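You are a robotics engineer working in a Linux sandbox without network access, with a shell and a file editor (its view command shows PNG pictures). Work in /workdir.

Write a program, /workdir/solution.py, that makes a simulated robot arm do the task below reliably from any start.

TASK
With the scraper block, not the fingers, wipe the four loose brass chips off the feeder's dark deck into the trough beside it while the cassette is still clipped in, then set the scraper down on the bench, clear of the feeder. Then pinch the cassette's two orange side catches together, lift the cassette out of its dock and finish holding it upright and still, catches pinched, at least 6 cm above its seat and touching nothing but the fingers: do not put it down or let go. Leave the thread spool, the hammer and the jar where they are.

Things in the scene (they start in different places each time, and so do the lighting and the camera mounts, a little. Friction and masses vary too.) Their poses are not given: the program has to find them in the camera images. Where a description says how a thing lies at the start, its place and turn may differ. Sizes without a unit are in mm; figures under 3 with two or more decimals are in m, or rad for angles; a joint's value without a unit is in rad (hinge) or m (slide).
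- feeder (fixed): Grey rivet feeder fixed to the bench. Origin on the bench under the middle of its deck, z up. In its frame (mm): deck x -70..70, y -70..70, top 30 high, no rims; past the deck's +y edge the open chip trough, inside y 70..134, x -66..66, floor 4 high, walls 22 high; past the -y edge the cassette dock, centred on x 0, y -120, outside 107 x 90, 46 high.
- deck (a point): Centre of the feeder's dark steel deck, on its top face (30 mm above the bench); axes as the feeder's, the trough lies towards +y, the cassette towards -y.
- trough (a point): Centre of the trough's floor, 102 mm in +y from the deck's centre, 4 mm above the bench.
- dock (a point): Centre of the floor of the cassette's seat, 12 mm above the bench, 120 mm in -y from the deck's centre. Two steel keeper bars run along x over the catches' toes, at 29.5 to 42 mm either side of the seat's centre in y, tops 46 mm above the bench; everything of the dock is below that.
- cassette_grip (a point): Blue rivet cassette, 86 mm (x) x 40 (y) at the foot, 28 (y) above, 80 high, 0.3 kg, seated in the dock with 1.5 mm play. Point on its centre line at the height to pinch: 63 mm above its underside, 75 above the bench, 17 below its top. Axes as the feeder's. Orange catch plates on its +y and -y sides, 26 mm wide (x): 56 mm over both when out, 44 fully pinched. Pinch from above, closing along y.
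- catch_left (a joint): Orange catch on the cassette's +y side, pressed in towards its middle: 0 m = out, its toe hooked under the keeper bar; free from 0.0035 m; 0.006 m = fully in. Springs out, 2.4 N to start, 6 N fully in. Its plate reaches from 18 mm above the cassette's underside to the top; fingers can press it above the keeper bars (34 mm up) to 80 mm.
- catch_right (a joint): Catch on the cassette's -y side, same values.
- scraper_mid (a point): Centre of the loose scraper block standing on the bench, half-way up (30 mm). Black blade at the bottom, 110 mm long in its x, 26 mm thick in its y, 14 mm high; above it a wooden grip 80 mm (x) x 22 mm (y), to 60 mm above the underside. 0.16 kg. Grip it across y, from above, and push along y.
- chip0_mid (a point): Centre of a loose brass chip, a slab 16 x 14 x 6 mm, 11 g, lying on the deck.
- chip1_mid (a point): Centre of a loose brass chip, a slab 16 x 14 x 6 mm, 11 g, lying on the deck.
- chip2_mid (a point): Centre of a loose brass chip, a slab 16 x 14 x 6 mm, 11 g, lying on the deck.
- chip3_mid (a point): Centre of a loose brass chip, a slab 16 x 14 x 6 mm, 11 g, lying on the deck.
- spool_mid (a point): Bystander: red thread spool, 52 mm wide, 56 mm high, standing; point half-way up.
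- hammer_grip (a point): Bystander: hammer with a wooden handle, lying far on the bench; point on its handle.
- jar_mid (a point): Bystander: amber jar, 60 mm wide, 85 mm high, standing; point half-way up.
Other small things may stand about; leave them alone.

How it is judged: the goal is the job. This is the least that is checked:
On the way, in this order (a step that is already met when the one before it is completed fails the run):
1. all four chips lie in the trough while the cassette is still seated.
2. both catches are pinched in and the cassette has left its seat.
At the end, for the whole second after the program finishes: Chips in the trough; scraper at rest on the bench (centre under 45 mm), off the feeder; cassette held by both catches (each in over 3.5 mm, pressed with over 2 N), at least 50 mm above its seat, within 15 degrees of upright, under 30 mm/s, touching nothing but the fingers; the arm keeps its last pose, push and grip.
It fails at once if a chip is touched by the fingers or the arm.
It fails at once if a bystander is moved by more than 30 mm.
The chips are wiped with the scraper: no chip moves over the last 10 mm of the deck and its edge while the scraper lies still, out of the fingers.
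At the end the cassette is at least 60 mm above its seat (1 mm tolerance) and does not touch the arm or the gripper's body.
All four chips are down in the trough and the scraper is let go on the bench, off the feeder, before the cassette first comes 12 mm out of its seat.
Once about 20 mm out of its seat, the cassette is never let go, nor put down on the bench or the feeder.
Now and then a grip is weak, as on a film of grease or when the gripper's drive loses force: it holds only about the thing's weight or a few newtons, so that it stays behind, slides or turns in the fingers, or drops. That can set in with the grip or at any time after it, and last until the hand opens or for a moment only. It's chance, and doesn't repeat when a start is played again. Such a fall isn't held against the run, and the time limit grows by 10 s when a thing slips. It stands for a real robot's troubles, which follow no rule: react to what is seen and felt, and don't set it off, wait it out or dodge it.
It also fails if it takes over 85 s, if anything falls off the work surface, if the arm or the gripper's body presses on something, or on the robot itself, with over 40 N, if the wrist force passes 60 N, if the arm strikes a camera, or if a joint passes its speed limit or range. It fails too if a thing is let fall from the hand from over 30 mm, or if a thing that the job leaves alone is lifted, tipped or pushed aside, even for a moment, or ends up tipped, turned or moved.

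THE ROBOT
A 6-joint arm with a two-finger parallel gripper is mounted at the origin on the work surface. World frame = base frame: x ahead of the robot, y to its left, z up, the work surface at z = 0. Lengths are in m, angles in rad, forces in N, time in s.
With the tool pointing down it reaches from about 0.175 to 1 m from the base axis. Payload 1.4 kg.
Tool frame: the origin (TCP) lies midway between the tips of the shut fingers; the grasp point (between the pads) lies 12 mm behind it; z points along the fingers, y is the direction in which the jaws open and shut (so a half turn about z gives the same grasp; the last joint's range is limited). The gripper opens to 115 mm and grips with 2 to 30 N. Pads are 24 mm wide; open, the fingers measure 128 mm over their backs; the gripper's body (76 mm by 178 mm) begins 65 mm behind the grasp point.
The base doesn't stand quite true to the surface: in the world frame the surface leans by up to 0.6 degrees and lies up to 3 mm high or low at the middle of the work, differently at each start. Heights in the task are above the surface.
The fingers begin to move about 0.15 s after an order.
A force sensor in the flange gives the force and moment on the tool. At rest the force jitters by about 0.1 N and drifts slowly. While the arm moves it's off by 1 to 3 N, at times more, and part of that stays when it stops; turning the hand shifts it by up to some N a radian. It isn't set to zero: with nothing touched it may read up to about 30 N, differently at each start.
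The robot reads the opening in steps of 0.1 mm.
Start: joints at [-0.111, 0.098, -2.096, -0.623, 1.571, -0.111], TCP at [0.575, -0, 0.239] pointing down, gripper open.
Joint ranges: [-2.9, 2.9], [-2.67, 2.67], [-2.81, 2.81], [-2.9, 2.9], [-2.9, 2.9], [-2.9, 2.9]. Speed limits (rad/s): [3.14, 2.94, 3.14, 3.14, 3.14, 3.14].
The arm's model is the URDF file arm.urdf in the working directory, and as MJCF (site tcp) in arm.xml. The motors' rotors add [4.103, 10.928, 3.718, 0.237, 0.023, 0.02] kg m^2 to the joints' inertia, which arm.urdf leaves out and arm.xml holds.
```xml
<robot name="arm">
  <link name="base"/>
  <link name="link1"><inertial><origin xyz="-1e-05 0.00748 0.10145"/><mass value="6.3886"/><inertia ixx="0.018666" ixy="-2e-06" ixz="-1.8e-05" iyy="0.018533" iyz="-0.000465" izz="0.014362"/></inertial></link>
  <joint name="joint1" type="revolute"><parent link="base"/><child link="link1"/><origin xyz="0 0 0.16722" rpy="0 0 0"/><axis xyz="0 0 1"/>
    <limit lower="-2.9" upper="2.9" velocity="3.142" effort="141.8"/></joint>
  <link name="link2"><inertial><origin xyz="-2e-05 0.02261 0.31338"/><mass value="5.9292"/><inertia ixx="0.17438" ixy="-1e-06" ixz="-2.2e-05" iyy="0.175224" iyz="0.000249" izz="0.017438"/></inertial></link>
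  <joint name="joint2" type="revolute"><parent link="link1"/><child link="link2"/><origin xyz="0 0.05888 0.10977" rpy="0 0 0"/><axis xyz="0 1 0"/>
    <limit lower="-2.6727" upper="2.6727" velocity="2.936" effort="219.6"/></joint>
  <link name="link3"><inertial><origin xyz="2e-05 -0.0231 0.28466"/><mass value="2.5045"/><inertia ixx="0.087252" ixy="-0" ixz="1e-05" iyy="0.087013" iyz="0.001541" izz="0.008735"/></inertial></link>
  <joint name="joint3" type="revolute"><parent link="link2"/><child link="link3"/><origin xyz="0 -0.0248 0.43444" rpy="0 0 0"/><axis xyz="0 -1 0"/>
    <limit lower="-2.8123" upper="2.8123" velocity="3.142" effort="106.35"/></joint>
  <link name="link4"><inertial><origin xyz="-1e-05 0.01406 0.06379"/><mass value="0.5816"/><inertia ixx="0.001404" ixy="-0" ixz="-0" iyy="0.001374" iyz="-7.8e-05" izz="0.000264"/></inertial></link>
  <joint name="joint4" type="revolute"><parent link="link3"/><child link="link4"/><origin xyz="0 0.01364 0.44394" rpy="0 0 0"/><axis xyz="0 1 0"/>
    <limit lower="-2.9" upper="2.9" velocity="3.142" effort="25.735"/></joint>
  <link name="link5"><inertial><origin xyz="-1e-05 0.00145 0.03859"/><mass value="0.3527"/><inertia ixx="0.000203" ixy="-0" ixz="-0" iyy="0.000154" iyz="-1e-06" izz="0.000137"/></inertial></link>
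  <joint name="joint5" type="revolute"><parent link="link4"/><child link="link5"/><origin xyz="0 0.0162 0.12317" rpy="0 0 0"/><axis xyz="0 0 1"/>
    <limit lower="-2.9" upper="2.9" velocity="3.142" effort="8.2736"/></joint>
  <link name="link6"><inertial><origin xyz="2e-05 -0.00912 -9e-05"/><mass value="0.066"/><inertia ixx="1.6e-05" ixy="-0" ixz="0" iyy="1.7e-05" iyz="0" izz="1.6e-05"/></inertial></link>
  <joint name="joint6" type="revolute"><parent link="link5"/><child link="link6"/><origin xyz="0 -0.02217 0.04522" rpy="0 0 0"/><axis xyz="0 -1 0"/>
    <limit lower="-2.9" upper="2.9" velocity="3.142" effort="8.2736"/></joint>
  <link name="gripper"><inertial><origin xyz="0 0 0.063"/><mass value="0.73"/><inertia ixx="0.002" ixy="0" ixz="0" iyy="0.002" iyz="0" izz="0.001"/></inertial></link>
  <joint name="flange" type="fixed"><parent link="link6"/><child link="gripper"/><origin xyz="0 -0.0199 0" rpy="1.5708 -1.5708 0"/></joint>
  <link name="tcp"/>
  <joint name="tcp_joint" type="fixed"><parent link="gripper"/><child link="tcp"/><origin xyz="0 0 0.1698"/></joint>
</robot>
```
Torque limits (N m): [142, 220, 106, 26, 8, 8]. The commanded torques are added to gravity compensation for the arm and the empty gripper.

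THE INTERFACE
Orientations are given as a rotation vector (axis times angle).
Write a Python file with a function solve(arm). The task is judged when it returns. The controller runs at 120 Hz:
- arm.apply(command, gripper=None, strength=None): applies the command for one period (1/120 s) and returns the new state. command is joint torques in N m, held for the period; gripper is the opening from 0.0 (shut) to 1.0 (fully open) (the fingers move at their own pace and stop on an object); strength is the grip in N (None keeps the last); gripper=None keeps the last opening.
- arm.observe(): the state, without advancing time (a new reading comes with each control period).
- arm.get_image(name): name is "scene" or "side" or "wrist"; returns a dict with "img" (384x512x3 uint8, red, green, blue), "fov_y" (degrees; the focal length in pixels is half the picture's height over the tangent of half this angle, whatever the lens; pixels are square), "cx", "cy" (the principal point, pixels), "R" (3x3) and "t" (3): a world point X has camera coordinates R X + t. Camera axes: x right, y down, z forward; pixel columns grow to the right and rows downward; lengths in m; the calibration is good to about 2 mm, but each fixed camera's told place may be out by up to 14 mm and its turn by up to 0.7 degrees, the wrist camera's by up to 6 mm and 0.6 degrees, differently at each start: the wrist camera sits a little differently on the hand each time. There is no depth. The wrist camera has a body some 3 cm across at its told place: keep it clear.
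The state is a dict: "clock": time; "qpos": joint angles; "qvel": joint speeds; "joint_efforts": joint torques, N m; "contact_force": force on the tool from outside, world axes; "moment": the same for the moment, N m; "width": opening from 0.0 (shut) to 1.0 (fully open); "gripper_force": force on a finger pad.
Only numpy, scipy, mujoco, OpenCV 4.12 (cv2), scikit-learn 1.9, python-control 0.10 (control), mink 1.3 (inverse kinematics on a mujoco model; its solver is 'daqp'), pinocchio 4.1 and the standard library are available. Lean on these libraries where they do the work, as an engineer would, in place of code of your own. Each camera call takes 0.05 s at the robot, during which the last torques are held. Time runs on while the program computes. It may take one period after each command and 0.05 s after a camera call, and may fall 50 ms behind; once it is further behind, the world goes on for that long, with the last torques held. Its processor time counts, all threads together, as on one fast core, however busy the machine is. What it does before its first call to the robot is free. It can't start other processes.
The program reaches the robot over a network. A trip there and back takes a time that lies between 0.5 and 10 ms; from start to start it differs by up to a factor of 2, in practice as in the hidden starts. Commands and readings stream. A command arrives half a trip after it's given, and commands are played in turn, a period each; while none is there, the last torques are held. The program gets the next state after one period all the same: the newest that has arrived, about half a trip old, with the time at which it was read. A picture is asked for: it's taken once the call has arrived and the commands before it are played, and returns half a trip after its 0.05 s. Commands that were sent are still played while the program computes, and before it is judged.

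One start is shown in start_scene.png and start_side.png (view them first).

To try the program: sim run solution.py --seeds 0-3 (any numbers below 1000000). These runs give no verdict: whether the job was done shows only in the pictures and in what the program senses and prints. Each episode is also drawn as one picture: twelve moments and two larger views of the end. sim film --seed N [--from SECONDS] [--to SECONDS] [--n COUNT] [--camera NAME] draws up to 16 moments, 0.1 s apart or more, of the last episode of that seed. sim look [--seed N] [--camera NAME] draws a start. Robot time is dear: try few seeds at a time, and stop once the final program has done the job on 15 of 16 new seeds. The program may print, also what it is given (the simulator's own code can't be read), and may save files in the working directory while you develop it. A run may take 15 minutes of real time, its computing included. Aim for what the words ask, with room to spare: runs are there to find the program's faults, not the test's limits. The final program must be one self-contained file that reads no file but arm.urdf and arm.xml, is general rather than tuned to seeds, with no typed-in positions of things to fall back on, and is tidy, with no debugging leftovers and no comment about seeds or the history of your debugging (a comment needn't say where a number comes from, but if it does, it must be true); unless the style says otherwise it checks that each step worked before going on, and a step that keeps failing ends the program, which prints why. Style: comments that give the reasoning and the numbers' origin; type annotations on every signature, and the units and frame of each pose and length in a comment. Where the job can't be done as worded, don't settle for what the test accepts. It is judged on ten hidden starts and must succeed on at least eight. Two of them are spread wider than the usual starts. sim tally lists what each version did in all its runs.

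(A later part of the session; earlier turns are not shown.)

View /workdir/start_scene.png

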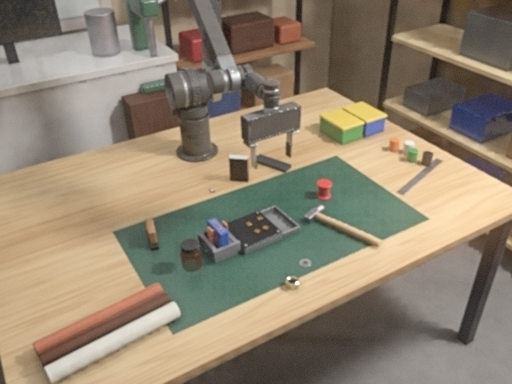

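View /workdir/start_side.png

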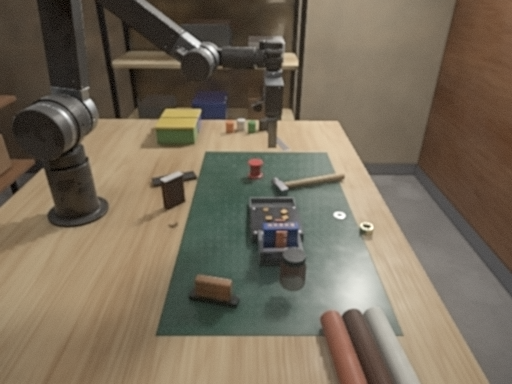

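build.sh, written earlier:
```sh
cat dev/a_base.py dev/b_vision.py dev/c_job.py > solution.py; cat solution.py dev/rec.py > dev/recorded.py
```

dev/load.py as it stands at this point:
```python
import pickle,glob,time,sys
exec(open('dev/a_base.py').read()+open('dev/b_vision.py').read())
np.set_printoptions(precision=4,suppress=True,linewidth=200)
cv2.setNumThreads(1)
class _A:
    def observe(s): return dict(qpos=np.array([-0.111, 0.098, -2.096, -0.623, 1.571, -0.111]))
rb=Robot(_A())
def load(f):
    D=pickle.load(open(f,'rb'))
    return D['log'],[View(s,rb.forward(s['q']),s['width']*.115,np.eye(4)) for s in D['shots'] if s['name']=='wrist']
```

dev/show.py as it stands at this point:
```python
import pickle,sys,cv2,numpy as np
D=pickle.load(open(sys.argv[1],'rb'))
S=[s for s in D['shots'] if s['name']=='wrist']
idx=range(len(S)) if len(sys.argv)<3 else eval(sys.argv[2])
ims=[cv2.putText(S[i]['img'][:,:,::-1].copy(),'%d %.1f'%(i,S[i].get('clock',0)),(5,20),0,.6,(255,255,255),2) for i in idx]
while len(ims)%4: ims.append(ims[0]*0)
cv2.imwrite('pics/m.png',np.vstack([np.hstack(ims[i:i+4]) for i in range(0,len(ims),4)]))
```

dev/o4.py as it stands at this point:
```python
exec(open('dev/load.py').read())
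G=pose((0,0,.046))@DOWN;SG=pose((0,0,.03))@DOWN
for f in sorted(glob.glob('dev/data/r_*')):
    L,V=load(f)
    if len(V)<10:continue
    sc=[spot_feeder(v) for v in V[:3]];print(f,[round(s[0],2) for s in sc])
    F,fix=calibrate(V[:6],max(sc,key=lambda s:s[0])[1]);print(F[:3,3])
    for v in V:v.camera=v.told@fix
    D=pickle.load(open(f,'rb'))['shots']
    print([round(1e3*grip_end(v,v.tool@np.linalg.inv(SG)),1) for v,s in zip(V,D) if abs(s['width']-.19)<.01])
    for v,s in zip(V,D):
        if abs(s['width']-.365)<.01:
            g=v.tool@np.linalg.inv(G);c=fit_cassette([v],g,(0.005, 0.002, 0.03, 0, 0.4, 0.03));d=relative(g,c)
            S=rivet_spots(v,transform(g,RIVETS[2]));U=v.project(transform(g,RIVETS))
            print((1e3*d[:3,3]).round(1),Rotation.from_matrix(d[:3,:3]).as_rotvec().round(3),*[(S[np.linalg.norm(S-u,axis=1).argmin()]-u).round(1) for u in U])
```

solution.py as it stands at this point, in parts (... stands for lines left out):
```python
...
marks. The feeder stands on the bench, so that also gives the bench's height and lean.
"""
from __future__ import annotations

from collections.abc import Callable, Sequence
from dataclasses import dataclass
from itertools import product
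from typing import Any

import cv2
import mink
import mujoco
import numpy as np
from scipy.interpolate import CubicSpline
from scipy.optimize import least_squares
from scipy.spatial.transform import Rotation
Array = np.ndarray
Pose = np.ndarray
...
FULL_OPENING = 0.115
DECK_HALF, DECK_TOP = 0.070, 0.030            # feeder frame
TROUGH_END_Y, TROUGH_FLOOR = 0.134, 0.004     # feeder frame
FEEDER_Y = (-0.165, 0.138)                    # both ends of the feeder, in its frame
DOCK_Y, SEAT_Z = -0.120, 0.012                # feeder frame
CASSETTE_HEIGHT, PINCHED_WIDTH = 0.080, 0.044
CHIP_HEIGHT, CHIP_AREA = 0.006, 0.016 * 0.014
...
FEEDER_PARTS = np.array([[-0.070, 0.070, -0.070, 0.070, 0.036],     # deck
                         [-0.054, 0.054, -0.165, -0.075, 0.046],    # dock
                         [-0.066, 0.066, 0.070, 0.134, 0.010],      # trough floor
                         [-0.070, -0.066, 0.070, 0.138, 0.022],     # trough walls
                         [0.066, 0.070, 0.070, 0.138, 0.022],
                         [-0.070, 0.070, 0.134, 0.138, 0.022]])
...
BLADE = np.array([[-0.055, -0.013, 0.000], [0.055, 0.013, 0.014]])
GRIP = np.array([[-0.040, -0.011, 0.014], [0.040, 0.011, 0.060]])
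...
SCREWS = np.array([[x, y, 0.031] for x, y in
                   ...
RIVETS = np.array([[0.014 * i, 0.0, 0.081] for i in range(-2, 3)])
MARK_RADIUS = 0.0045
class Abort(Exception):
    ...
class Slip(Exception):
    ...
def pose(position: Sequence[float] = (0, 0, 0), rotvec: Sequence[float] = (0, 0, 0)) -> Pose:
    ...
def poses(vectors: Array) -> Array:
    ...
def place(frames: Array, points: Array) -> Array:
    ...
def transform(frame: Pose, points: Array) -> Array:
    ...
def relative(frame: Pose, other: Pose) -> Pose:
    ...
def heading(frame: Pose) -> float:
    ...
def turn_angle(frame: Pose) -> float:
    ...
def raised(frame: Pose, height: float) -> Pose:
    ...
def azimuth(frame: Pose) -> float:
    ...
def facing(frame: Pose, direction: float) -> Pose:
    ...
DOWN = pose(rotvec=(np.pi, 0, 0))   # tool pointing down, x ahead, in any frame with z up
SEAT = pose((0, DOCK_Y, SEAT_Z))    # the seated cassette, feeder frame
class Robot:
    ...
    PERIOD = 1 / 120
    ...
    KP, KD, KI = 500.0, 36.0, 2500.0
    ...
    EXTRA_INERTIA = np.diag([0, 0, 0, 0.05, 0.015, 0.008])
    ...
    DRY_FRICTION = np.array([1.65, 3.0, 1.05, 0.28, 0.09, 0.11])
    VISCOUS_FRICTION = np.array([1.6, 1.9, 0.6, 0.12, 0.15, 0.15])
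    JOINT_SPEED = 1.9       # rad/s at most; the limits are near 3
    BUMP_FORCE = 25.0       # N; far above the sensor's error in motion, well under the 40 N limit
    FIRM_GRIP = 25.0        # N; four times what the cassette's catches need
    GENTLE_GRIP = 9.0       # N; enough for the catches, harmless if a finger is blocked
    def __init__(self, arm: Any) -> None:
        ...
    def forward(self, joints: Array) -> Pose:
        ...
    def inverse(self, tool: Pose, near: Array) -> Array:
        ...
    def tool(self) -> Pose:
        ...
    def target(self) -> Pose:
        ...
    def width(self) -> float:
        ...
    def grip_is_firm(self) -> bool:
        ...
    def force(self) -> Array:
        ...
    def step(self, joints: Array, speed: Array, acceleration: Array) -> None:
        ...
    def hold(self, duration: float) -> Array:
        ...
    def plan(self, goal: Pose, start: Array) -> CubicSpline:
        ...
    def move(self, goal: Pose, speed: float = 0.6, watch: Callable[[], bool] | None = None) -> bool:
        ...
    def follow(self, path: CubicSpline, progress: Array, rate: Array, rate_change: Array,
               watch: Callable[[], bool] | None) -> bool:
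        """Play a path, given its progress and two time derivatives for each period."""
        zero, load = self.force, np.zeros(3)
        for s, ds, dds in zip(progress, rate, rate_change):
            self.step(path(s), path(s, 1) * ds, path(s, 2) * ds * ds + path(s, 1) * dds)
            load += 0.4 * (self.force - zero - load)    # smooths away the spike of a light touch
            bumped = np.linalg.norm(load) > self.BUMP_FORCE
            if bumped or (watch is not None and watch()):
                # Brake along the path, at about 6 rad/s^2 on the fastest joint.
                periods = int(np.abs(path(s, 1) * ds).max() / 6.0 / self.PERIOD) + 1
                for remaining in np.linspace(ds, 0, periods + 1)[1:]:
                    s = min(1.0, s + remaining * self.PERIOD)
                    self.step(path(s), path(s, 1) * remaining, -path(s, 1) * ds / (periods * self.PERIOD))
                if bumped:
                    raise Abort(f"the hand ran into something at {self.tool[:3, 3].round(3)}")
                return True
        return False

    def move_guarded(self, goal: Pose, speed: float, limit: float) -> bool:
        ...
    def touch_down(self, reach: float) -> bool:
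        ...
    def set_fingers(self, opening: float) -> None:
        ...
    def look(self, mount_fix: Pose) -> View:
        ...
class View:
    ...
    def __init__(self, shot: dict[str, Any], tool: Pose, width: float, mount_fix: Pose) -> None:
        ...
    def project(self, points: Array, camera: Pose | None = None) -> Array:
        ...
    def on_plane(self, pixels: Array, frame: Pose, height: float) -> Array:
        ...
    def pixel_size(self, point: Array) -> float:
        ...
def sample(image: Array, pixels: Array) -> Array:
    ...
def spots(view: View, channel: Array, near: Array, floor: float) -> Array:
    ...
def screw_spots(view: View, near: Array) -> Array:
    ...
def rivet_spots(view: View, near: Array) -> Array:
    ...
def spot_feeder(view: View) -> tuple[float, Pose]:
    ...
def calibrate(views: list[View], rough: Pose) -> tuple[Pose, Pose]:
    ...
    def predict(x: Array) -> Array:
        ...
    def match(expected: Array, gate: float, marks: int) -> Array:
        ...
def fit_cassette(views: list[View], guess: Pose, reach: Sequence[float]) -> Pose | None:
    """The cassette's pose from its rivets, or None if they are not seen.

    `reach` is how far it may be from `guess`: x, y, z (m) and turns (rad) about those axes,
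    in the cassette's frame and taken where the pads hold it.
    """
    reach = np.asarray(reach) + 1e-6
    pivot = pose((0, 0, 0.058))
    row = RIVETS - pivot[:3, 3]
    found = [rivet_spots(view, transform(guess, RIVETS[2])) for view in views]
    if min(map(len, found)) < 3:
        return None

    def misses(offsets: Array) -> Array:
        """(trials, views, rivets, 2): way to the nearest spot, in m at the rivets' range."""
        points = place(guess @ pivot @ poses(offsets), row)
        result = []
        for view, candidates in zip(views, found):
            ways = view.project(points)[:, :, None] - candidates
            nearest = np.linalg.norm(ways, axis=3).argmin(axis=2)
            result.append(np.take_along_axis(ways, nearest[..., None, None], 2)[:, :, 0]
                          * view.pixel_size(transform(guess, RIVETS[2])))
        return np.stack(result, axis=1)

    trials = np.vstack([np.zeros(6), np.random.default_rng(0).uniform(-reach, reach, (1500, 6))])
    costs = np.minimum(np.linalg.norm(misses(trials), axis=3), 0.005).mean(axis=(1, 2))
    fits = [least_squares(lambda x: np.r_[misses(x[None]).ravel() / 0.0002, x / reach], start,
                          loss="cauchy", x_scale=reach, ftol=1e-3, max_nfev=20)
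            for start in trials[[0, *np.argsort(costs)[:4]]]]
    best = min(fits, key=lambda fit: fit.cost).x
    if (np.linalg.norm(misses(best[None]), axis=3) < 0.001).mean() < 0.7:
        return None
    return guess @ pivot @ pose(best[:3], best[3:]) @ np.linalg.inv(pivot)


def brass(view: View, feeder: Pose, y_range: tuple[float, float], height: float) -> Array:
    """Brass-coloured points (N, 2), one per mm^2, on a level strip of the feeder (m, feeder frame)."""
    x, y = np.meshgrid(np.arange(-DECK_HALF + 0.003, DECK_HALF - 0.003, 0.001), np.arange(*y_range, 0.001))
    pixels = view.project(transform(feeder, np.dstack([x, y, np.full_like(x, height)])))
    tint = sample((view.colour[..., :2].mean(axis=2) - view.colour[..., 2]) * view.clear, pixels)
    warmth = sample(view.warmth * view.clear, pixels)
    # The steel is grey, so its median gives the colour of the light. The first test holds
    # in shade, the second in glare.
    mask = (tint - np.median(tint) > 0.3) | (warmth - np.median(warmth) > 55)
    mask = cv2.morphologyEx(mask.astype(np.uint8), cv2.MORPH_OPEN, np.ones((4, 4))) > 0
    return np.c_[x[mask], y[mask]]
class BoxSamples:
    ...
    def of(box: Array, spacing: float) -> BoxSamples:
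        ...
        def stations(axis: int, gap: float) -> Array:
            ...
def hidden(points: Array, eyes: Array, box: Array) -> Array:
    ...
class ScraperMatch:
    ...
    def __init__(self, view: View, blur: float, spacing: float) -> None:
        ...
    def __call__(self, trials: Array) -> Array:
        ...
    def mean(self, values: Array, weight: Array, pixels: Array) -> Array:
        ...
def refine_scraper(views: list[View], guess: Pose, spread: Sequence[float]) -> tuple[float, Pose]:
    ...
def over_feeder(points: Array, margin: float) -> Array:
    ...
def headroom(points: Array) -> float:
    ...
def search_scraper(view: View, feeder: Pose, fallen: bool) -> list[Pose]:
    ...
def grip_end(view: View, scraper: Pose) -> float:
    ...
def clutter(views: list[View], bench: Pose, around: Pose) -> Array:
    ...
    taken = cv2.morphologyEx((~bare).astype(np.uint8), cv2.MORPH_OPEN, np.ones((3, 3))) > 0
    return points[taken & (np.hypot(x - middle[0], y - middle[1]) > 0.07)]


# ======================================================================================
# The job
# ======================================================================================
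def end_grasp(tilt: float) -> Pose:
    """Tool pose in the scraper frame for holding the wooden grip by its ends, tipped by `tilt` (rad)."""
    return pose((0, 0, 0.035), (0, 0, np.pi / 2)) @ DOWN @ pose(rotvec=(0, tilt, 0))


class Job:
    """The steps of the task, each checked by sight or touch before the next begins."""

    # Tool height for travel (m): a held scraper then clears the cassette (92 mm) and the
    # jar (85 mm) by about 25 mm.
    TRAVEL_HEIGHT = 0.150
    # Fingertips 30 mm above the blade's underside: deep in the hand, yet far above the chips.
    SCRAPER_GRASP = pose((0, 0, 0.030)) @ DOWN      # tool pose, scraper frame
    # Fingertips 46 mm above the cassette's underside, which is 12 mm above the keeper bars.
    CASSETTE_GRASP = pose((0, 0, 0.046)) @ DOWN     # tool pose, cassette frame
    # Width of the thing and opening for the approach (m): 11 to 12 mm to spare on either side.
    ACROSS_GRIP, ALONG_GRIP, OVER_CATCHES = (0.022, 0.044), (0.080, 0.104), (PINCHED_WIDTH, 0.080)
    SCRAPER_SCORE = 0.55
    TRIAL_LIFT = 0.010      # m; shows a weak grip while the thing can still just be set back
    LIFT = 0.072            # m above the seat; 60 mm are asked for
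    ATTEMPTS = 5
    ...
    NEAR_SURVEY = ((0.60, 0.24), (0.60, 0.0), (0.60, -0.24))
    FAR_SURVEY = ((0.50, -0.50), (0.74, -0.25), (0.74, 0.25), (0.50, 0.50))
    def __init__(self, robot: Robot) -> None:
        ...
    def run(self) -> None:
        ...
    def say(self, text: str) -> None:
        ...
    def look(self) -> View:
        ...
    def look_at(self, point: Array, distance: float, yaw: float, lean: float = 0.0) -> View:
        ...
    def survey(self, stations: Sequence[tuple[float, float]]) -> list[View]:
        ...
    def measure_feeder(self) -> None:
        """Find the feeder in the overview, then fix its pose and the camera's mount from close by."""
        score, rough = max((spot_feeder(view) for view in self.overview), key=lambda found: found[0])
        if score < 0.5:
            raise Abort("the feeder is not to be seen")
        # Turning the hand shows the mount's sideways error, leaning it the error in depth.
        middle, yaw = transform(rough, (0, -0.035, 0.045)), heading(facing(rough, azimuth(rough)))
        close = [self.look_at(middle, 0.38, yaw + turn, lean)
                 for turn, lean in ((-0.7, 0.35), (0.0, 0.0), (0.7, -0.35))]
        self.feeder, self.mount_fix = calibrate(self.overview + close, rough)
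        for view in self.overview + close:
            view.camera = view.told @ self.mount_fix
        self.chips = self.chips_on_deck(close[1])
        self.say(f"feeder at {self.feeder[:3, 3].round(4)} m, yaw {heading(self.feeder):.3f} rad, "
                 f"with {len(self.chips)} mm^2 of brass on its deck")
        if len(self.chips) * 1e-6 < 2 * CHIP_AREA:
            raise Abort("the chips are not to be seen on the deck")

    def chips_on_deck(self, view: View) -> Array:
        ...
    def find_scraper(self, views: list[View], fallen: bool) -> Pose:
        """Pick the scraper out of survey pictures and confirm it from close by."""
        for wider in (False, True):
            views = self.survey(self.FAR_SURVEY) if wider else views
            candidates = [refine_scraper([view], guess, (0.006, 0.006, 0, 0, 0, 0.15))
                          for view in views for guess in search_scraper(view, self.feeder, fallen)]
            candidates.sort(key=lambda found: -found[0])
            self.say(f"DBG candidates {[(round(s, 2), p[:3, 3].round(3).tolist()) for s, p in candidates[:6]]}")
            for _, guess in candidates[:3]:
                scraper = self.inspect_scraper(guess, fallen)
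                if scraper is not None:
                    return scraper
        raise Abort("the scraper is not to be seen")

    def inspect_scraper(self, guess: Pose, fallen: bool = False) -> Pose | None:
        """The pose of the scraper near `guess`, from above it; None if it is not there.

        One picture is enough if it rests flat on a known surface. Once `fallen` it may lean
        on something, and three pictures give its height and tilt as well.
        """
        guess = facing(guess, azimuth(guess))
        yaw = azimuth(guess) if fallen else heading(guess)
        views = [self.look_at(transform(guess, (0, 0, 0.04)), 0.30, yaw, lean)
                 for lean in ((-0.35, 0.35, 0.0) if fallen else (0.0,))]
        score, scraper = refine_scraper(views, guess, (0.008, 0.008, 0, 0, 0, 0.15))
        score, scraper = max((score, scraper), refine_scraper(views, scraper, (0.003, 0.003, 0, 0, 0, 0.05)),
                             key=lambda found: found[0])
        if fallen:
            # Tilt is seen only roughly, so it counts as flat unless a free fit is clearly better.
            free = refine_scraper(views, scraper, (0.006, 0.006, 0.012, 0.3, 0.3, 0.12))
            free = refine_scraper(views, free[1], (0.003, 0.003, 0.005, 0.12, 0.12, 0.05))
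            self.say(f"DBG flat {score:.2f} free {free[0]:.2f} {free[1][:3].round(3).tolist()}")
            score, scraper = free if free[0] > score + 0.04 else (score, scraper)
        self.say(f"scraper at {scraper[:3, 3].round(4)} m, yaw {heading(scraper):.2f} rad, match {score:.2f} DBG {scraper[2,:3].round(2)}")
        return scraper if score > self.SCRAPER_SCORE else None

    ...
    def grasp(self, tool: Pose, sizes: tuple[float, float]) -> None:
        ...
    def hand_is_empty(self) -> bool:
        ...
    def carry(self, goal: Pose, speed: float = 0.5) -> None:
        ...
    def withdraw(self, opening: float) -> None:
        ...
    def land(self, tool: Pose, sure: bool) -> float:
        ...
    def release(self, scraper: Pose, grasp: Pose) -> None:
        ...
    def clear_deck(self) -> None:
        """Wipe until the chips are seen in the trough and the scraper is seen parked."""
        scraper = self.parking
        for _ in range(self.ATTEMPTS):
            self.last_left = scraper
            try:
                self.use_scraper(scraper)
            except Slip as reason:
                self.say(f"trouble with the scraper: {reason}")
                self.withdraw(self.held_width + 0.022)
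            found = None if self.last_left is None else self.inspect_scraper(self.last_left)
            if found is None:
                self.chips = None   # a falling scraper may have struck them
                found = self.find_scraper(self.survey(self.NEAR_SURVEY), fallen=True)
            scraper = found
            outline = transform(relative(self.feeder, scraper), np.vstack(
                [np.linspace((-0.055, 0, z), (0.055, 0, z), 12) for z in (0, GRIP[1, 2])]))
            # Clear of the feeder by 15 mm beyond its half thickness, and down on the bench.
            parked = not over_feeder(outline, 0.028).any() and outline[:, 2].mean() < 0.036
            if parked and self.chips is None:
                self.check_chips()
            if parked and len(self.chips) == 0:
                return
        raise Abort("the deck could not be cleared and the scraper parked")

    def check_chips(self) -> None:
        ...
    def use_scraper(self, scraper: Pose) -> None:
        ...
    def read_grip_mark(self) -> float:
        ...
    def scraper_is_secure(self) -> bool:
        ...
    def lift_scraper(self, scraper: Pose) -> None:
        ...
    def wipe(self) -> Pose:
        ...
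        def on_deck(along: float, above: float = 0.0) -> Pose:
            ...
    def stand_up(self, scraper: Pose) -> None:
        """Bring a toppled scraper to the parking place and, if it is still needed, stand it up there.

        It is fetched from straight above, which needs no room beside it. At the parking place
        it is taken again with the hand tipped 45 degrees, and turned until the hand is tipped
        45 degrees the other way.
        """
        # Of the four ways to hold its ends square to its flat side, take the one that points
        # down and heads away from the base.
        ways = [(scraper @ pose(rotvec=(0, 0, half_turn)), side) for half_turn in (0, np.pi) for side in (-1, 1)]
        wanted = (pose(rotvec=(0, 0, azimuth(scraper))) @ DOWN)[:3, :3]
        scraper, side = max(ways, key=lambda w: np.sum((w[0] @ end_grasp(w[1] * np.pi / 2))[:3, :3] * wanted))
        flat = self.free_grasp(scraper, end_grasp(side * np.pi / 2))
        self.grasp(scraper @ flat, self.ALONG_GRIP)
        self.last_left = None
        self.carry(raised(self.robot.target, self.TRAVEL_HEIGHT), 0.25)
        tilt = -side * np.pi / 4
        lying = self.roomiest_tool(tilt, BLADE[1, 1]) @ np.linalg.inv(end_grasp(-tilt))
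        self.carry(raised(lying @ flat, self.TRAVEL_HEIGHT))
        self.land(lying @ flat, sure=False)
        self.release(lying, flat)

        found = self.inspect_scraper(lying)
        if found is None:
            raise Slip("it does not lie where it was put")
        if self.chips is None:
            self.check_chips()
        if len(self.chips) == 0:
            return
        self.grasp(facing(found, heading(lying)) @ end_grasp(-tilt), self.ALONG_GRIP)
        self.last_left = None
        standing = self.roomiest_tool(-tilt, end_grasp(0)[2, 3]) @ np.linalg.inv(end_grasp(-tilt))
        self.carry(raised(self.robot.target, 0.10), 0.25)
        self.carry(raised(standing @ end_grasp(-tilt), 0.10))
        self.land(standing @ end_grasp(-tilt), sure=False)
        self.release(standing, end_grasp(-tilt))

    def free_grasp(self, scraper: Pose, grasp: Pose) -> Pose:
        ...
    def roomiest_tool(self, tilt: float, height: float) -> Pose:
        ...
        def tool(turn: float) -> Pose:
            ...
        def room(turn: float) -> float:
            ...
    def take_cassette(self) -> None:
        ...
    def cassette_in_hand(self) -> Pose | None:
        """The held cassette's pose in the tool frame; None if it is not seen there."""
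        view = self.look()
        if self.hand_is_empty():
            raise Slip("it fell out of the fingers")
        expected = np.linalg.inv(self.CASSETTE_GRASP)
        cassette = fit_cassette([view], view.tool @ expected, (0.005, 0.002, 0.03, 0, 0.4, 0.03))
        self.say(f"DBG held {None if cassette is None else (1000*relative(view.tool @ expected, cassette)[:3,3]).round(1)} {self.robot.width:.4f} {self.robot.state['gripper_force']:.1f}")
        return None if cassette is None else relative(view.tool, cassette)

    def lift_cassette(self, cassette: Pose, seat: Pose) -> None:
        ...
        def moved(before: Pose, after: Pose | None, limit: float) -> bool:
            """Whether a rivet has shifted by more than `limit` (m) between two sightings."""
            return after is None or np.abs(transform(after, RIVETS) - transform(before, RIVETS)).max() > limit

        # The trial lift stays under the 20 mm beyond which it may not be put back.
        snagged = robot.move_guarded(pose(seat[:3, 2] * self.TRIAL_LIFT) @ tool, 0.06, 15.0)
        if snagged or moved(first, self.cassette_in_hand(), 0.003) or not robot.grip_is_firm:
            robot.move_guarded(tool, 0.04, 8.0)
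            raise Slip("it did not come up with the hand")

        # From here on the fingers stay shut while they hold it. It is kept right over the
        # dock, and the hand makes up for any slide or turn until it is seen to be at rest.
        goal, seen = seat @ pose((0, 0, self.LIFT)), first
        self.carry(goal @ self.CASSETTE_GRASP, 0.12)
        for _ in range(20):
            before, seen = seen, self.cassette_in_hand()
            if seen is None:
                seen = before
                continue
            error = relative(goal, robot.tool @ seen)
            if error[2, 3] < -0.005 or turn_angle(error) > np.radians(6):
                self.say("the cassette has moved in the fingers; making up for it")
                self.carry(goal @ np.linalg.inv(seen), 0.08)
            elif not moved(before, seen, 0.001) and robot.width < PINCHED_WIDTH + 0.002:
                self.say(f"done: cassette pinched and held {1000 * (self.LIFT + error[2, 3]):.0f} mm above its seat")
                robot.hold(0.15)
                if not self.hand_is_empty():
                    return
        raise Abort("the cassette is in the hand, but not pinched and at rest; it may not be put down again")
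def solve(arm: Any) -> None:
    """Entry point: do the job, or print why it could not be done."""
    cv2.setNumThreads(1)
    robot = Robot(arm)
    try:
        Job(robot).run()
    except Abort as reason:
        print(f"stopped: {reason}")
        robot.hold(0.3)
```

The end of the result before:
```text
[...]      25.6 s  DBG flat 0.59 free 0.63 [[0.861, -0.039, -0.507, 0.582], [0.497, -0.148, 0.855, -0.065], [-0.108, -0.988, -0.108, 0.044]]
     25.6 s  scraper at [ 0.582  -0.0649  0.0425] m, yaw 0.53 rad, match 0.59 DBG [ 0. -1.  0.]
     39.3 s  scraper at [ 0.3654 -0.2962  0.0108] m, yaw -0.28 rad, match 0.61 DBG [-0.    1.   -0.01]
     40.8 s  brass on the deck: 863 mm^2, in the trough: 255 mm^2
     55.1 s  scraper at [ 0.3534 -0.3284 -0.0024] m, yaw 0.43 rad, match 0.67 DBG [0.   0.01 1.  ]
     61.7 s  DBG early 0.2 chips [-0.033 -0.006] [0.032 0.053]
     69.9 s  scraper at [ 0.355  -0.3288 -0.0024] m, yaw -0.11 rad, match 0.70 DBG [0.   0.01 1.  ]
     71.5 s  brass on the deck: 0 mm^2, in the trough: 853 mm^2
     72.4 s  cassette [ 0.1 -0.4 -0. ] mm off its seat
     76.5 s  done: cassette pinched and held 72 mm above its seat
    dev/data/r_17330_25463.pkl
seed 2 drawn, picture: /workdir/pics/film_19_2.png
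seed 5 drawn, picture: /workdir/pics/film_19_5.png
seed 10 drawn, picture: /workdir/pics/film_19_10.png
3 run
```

```bash
cd /workdir; python - <<'E'
import re
def rep(s,a,b):
    assert s.count(a)==1,(s.count(a),a); return s.replace(a,b)
a=open('dev/a_base.py').read()
a=rep(a,'''                if bumped:
''','''                if bumped:
                    self.reference, self.integral = np.array(self.state["qpos"]), np.zeros(6)   # stop pushing
''')
open('dev/a_base.py','w').write(a)
b=open('dev/b_vision.py').read()
i=b.index("    def misses(offsets");j=b.index("    return guess @ pivot")
b=b[:i]+'''    def misses(offsets: Array) -> Array:
        """(trials, views, rivets, 2): way to the nearest spot (m); NaN for a rivet out of the picture."""
        points = place(guess @ pivot @ poses(offsets), row)
        result = []
        for view, candidates in zip(views, found):
            pixels, size = view.project(points), view.pixel_size(transform(guess, RIVETS[2]))
            ways = pixels[:, :, None] - candidates
            nearest = np.linalg.norm(ways, axis=3).argmin(axis=2)
            ways = np.take_along_axis(ways, nearest[..., None, None], 2)[:, :, 0] * size
            margin = 1.5 * MARK_RADIUS / size
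            ways[((pixels < margin) | (pixels > np.subtract(view.clear.shape[::-1], margin))).any(axis=2)] = np.nan
            result.append(ways)
        return np.stack(result, axis=1)

    def residuals(x: Array) -> Array:
        """Misses in units of a spot's 0.2 mm error, then the offsets in units of their reach."""
        return np.r_[np.nan_to_num(misses(x[None]), nan=0.0003).ravel() / 0.0002, x / reach]

    # The rivets are all alike, so the fit starts from several of the best of many trial poses.
    trials = np.vstack([np.zeros(6), np.random.default_rng(0).uniform(-reach, reach, (1500, 6))])
    costs = np.nan_to_num(np.linalg.norm(misses(trials), axis=3), nan=0.002).clip(0, 0.005).mean(axis=(1, 2))
    fits = [least_squares(residuals, start, loss="cauchy", x_scale=reach, ftol=1e-3, max_nfev=20)
            for start in trials[[0, *np.argsort(costs)[:4]]]]
    best = min(fits, key=lambda fit: fit.cost).x
    distances = np.linalg.norm(misses(best[None]), axis=3)
    if (distances < 0.001).sum() < max(3 * len(views), 0.75 * np.isfinite(distances).sum()):
        return None
'''+b[j:]
open('dev/b_vision.py','w').write(b)
c=open('dev/c_job.py').read()
c=re.sub(r' *self\.say\(f"DBG.*\n','',c).replace(" DBG {scraper[2,:3].round(2)}","")
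i=c.index("        for wider in (False, True):");j=c.index("    def inspect_scraper")
c=c[:i]+'''        for wider in (False, True):
            views = self.survey(self.FAR_SURVEY) if wider else views
            # Guesses at the robot's foot or beyond its reach could not be looked at from above.
            candidates = [refine_scraper([view], guess, (0.006, 0.006, 0, 0, 0, 0.15))
                          for view in views for guess in search_scraper(view, self.feeder, fallen)
                          if 0.27 < np.hypot(guess[0, 3], guess[1, 3]) < 0.92]
            best = (0.0, np.eye(4))
            for _, guess in sorted(candidates, key=first_item, reverse=True)[:3]:
                best = max(best, self.inspect_scraper(guess, fallen), key=first_item)
                if best[0] > (self.LIKELY_MATCH if fallen else self.SURE_MATCH):
                    break
            if best[0] > self.LIKELY_MATCH:
                return best[1]
        raise Abort("the scraper is not to be seen")

'''+c[j:]
c=rep(c,'''fallen: bool = False) -> Pose | None:
        """The pose of the scraper near `guess`, from above it; None if it is not there.''','''fallen: bool = False) -> tuple[float, Pose]:
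        """Match score and pose of the scraper near `guess`, seen from above it.''')
c=rep(c,"        return scraper if score > self.SCRAPER_SCORE else None\n","        return score, scraper\n")
c=rep(c,'''        score, scraper = refine_scraper(views, guess, (0.008, 0.008, 0, 0, 0, 0.15))
        score, scraper = max((score, scraper), refine_scraper(views, scraper, (0.003, 0.003, 0, 0, 0, 0.05)),
                             key=lambda found: found[0])
''','''        rough = refine_scraper(views, guess, (0.008, 0.008, 0, 0, 0, 0.15))
        score, scraper = max(rough, refine_scraper(views, rough[1], (0.003, 0.003, 0, 0, 0, 0.05)), key=first_item)
''')
c=rep(c,"    SCRAPER_SCORE = 0.55\n",'''    # In recorded pictures the scraper scored 0.59 to 0.76 from close by, and other things
    # on the bench up to 0.54 in the survey.
    LIKELY_MATCH, SURE_MATCH = 0.55, 0.62
''')
c=rep(c,'''            found = None if self.last_left is None else self.inspect_scraper(self.last_left)
            if found is None:
                self.chips = None   # a falling scraper may have struck them
                found = self.find_scraper(self.survey(self.NEAR_SURVEY), fallen=True)
            scraper = found
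''','''            score = 0.0
            if self.last_left is not None:
                score, scraper = self.inspect_scraper(self.last_left)
            if score < self.LIKELY_MATCH:
                self.chips = None   # a falling scraper may have struck them
                scraper = self.find_scraper(self.survey(self.NEAR_SURVEY), fallen=True)
''')
c=rep(c,'''        found = self.inspect_scraper(lying)
        if found is None:''','''        score, found = self.inspect_scraper(lying)
        if score < self.LIKELY_MATCH:''')
c=c.replace("key=lambda found: found[0]","key=first_item")
c=rep(c,'''        expected = np.linalg.inv(self.CASSETTE_GRASP)
        cassette = fit_cassette([view], view.tool @ expected, (0.005''','''        expected = view.tool @ np.linalg.inv(self.CASSETTE_GRASP)
        cassette = fit_cassette([view], expected, (0.005''')
c=rep(c,'''                self.say(f"done: cassette pinched and held {1000 * (self.LIFT + error[2, 3]):.0f} mm above its seat")
                robot.hold(0.15)
                if not self.hand_is_empty():
                    return
''','''                robot.hold(0.15)    # ends on a settled command, which the arm then keeps
                if not self.hand_is_empty():
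                    self.say(f"done: cassette pinched, {1000 * (self.LIFT + error[2, 3]):.0f} mm above its seat")
                    return
''')
c=rep(c,"    cv2.setNumThreads(1)\n","    cv2.setNumThreads(1)    # all threads' time is counted, so more would gain nothing\n    np.set_printoptions(suppress=True)\n")
c=rep(c,'''def end_grasp(''','''first_item = itemgetter(0)     # sorts (score, pose) pairs by their score


def end_grasp(''')
open('dev/c_job.py','w').write(c)
a=open('dev/a_base.py').read()
a=rep(a,"from typing","from operator import itemgetter\nfrom typing");open('dev/a_base.py','w').write(a)
E
sh dev/build.sh; grep -n DBG solution.py; sed -i "s/d=relative(g,c)/d=relative(g,c if c is not None else np.eye(4))/" dev/o4.py; python dev/o4.py | grep -v feeder | cut -c1-70 | head -70
rm pics/look_*; for s in $(seq 20 49); do sim look --seed $s; done | tail -2; python -c "
import cv2,numpy as np,glob,re
fs=sorted(glob.glob('pics/look_*'),key=lambda f:int(re.findall(r'\d+',f)[0]))
im=[cv2.putText(cv2.imread(f)[110:340,60:440].copy(),str(20+i),(5,20),0,.7,(0,0,255),2) for i,f in enumerate(fs)]
cv2.imwrite('pics/m.png',np.vstack([np.hstack(im[i*5:i*5+5]) for i in range(6)]))"
```

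View /workdir/pics/m.png

```text
dev/data/r_15977_2901.pkl [0.18, 0.97, 0.72]
[ 0.5024 -0.1076  0.0027]
[38.7, 38.7, 39.9, 39.9, 39.7]
[-1.1  0.1 -0.6] [-0.     0.009  0.002] [  0.2 -37.2] [-0.5 -0. ] [-0.
[-0.9  0.2 -0.6] [-0.     0.006  0.002] [  0.1 -37.1] [-0.6  0. ] [-0.
[-0.7  0.2 -0.6] [-0.     0.005  0.003] [  0.1 -37.1] [-0.6  0.1] [-0.
dev/data/r_16499_5429.pkl [0.18, 0.99, 0.75]
[ 0.4981 -0.0685  0.0001]
[39.2, 39.2, 39.2, 39.2, 38.9, 38.9, 38.9, 38.9]
[-1.7 -0.2 -0.9] [ 0.     0.02  -0.003] [  1.  -37.2] [ 0.3 -1. ] [ 0.
[-1.4 -0.1 -0.9] [ 0.     0.016 -0.002] [  0.8 -37.3] [ 0.  -1.1] [ 0.
[-1.9 -0.1 -1. ] [ 0.     0.021 -0.003] [  0.9 -37.1] [ 0.1 -0.9] [ 0.
[-1.8 -0.1 -1. ] [ 0.     0.021 -0.002] [  0.9 -37.1] [ 0.1 -0.9] [ 0.
dev/data/r_16503_5428.pkl [0.75, 1.0, 0.75]
[0.4908 0.0154 0.0003]
[39.2, 39.1, 38.9, 39.2, 39.1, 39.1, 39.2, 39.0]
[-0.4  0.2 -0.3] [-0.     0.005 -0.001] [ -0.1 -36.8] [-0.7 -0.6] [-0.
[-0.2  0.3 -0.3] [-0.     0.003 -0.001] [ -0.3 -36.8] [-0.9 -0.6] [-0.
[-0.1  0.3 -0.2] [-0.     0.002 -0.001] [ -0.3 -36.8] [-1.  -0.6] [-0.
[-0.1  0.3 -0.2] [-0.     0.002 -0.001] [ -0.3 -36.8] [-1.  -0.6] [-0.
dev/data/r_16518_5432.pkl [0.99, 0.98, 0.7]
[ 0.4795  0.0712 -0.0029]
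[38.8, 38.8, 38.8, 38.6, 39.5, 39.5, 39.6, 39.5, 39.5, 39.5, 39.5, 39.
[1.7 0.2 0.7] [-0.    -0.013 -0.002] [  0.3 -35.7] [-0.4 -0.6] [-0.6 -
[1.4 0.2 0.5] [-0.    -0.011 -0.002] [  0.3 -35.6] [-0.5 -0.6] [-0.6 -
[1.5 0.2 0.6] [-0.    -0.012 -0.002] [  0.3 -35.6] [-0.4 -0.6] [-0.6 -
[1.5 0.2 0.6] [-0.    -0.012 -0.002] [  0.3 -35.6] [-0.4 -0.6] [-0.6 -
[1.5 0.2 0.6] [-0.    -0.012 -0.002] [  0.3 -35.6] [-0.4 -0.6] [-0.6 -
dev/data/r_16538_5430.pkl [1.0, 0.75, 0.46]
[0.4794 0.1373 0.0032]
[38.6, 38.6, 38.7, 38.5, 39.1, 39.2, 40.0, 39.4, 39.4, 39.4, 39.4, 39.
[0.1 0.4 0.8] [-0.    -0.001 -0.   ] [ -0.8 -33.9] [-1.2  1.5] [-1.1  
[0.5 0.5 1. ] [-0.    -0.006 -0.001] [ -0.9 -33.8] [-1.3  1.6] [-1.2  
[0.1 0.4 0.8] [-0.    -0.002 -0.   ] [ -0.8 -33.8] [-1.2  1.6] [-1.1  
[0.1 0.4 0.8] [-0.    -0.002 -0.001] [ -0.8 -33.8] [-1.2  1.6] [-1.1  
dev/data/r_16865_13349.pkl [0.44, 1.0, 1.0]
[ 0.5769 -0.0189 -0.0005]
[38.6, 38.6, 38.6, 38.7, 38.7, 38.7, 38.7, 38.7, 38.7, 38.7, 38.7]
[-1.1 -0.1 -0.6] [ 0.     0.011 -0.   ] [  0.3 -36.4] [ 0.1 -0.4] [ 0.
[-1.4 -0.1 -0.8] [ 0.     0.013 -0.   ] [  0.2 -36.3] [ 0.1 -0.3] [ 0.
[-0.9 -0.1 -1.6] [ 0.     0.008 -0.   ] [  0.2 -38.1] [ 0.1 -2.1] [ 0.
[-0.9 -0.1 -1.5] [ 0.     0.008 -0.   ] [  0.2 -38.1] [ 0.1 -2.1] [ 0.
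[-0.9 -0.1 -1.5] [0.    0.008 0.   ] [  0.2 -38.1] [ 0.1 -2.1] [ 0.1 -
dev/data/r_16871_13348.pkl [0.1, 1.0, 0.99]
[ 0.5768 -0.0938 -0.0021]
[39.0, 39.0, 39.0, 39.0, 39.0, 39.0, 38.7, 38.7, 38.7, 38.7, 38.9]
[0.4 0.1 0.2] [-0.    -0.003 -0.001] [  0.2 -36.8] [-0.4 -0.1] [-0.4 -
[0.1 0.2 0. ] [-0.    -0.001 -0.001] [  0.1 -36.9] [-0.6 -0.1] [-0.6 -
[-0.1  0.2 -0.1] [-0.     0.002 -0.001] [  0.  -36.9] [-0.6 -0.2] [-0.
[-0.1  0.2 -0. ] [-0.     0.002 -0.001] [  0.1 -36.9] [-0.6 -0.2] [-0.
[-0.4  0.1 -0.2] [-0.     0.005 -0.002] [  0.1 -36.9] [-0.5 -0.2] [-0.
dev/data/r_17040_19363.pkl [0.99, 0.75, 0.99]
[0.5319 0.0169 0.0024]
[38.8, 38.8, 38.8]
dev/data/r_17135_19362.pkl [0.99, 1.0, 0.99]
[0.6127 0.0278 0.0021]
[38.8, 38.8, 38.8, 38.8, 38.8, 38.8, 38.8, 38.7, 38.9, 38.8, 38.8]
[ 0.1  0.2 -0.3] [-0.    -0.001  0.001] [ -0.3 -37.1] [-0.5 -0.5] [-0.
[-0.3  0.2 -0.6] [-0.  0.  0.] [ -0.4 -37.1] [-0.6 -0.5] [-1.  -0.5] [
dev/data/r_17319_25464.pkl [0.99, 0.75, 0.99]
[0.5319 0.0169 0.0023]
[38.9, 38.9, 38.9, 39.0, 39.0, 38.9, 38.9, 38.9, 38.8, 38.9, 38.9]
[-1.5  0.1 -0.7] [-0.     0.015  0.   ] [  0.1 -35.2] [-0.1 -0.2] [-0.
[-1.   0.1 -0.7] [-0.     0.008 -0.   ] [ -0.1 -35.1] [-0.3 -0.2] [-0.
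[-1.1  0.1 -0.7] [-0.     0.009  0.   ] [ -0.  -35.2] [-0.2 -0.2] [-0.
dev/data/r_17321_25462.pkl [0.48, 0.99, 0.99]
[ 0.5382 -0.0104 -0.0013]
[39.1, 39.0, 39.0, 39.2, 39.2, 39.2, 39.2, 39.2, 39.2, 39.2, 39.1]
[-1.9  0.  -0.4] [-0.     0.022 -0.004] [ -0.4 -11.7] [-0.2  0.2] [-0.
[-1.3  0.1 -0.3] [-0.     0.015 -0.003] [ -0.4 -11.6] [-0.3  0.1] [-0.
picture: /workdir/pics/look_42.png
picture: /workdir/pics/look_43.png
```

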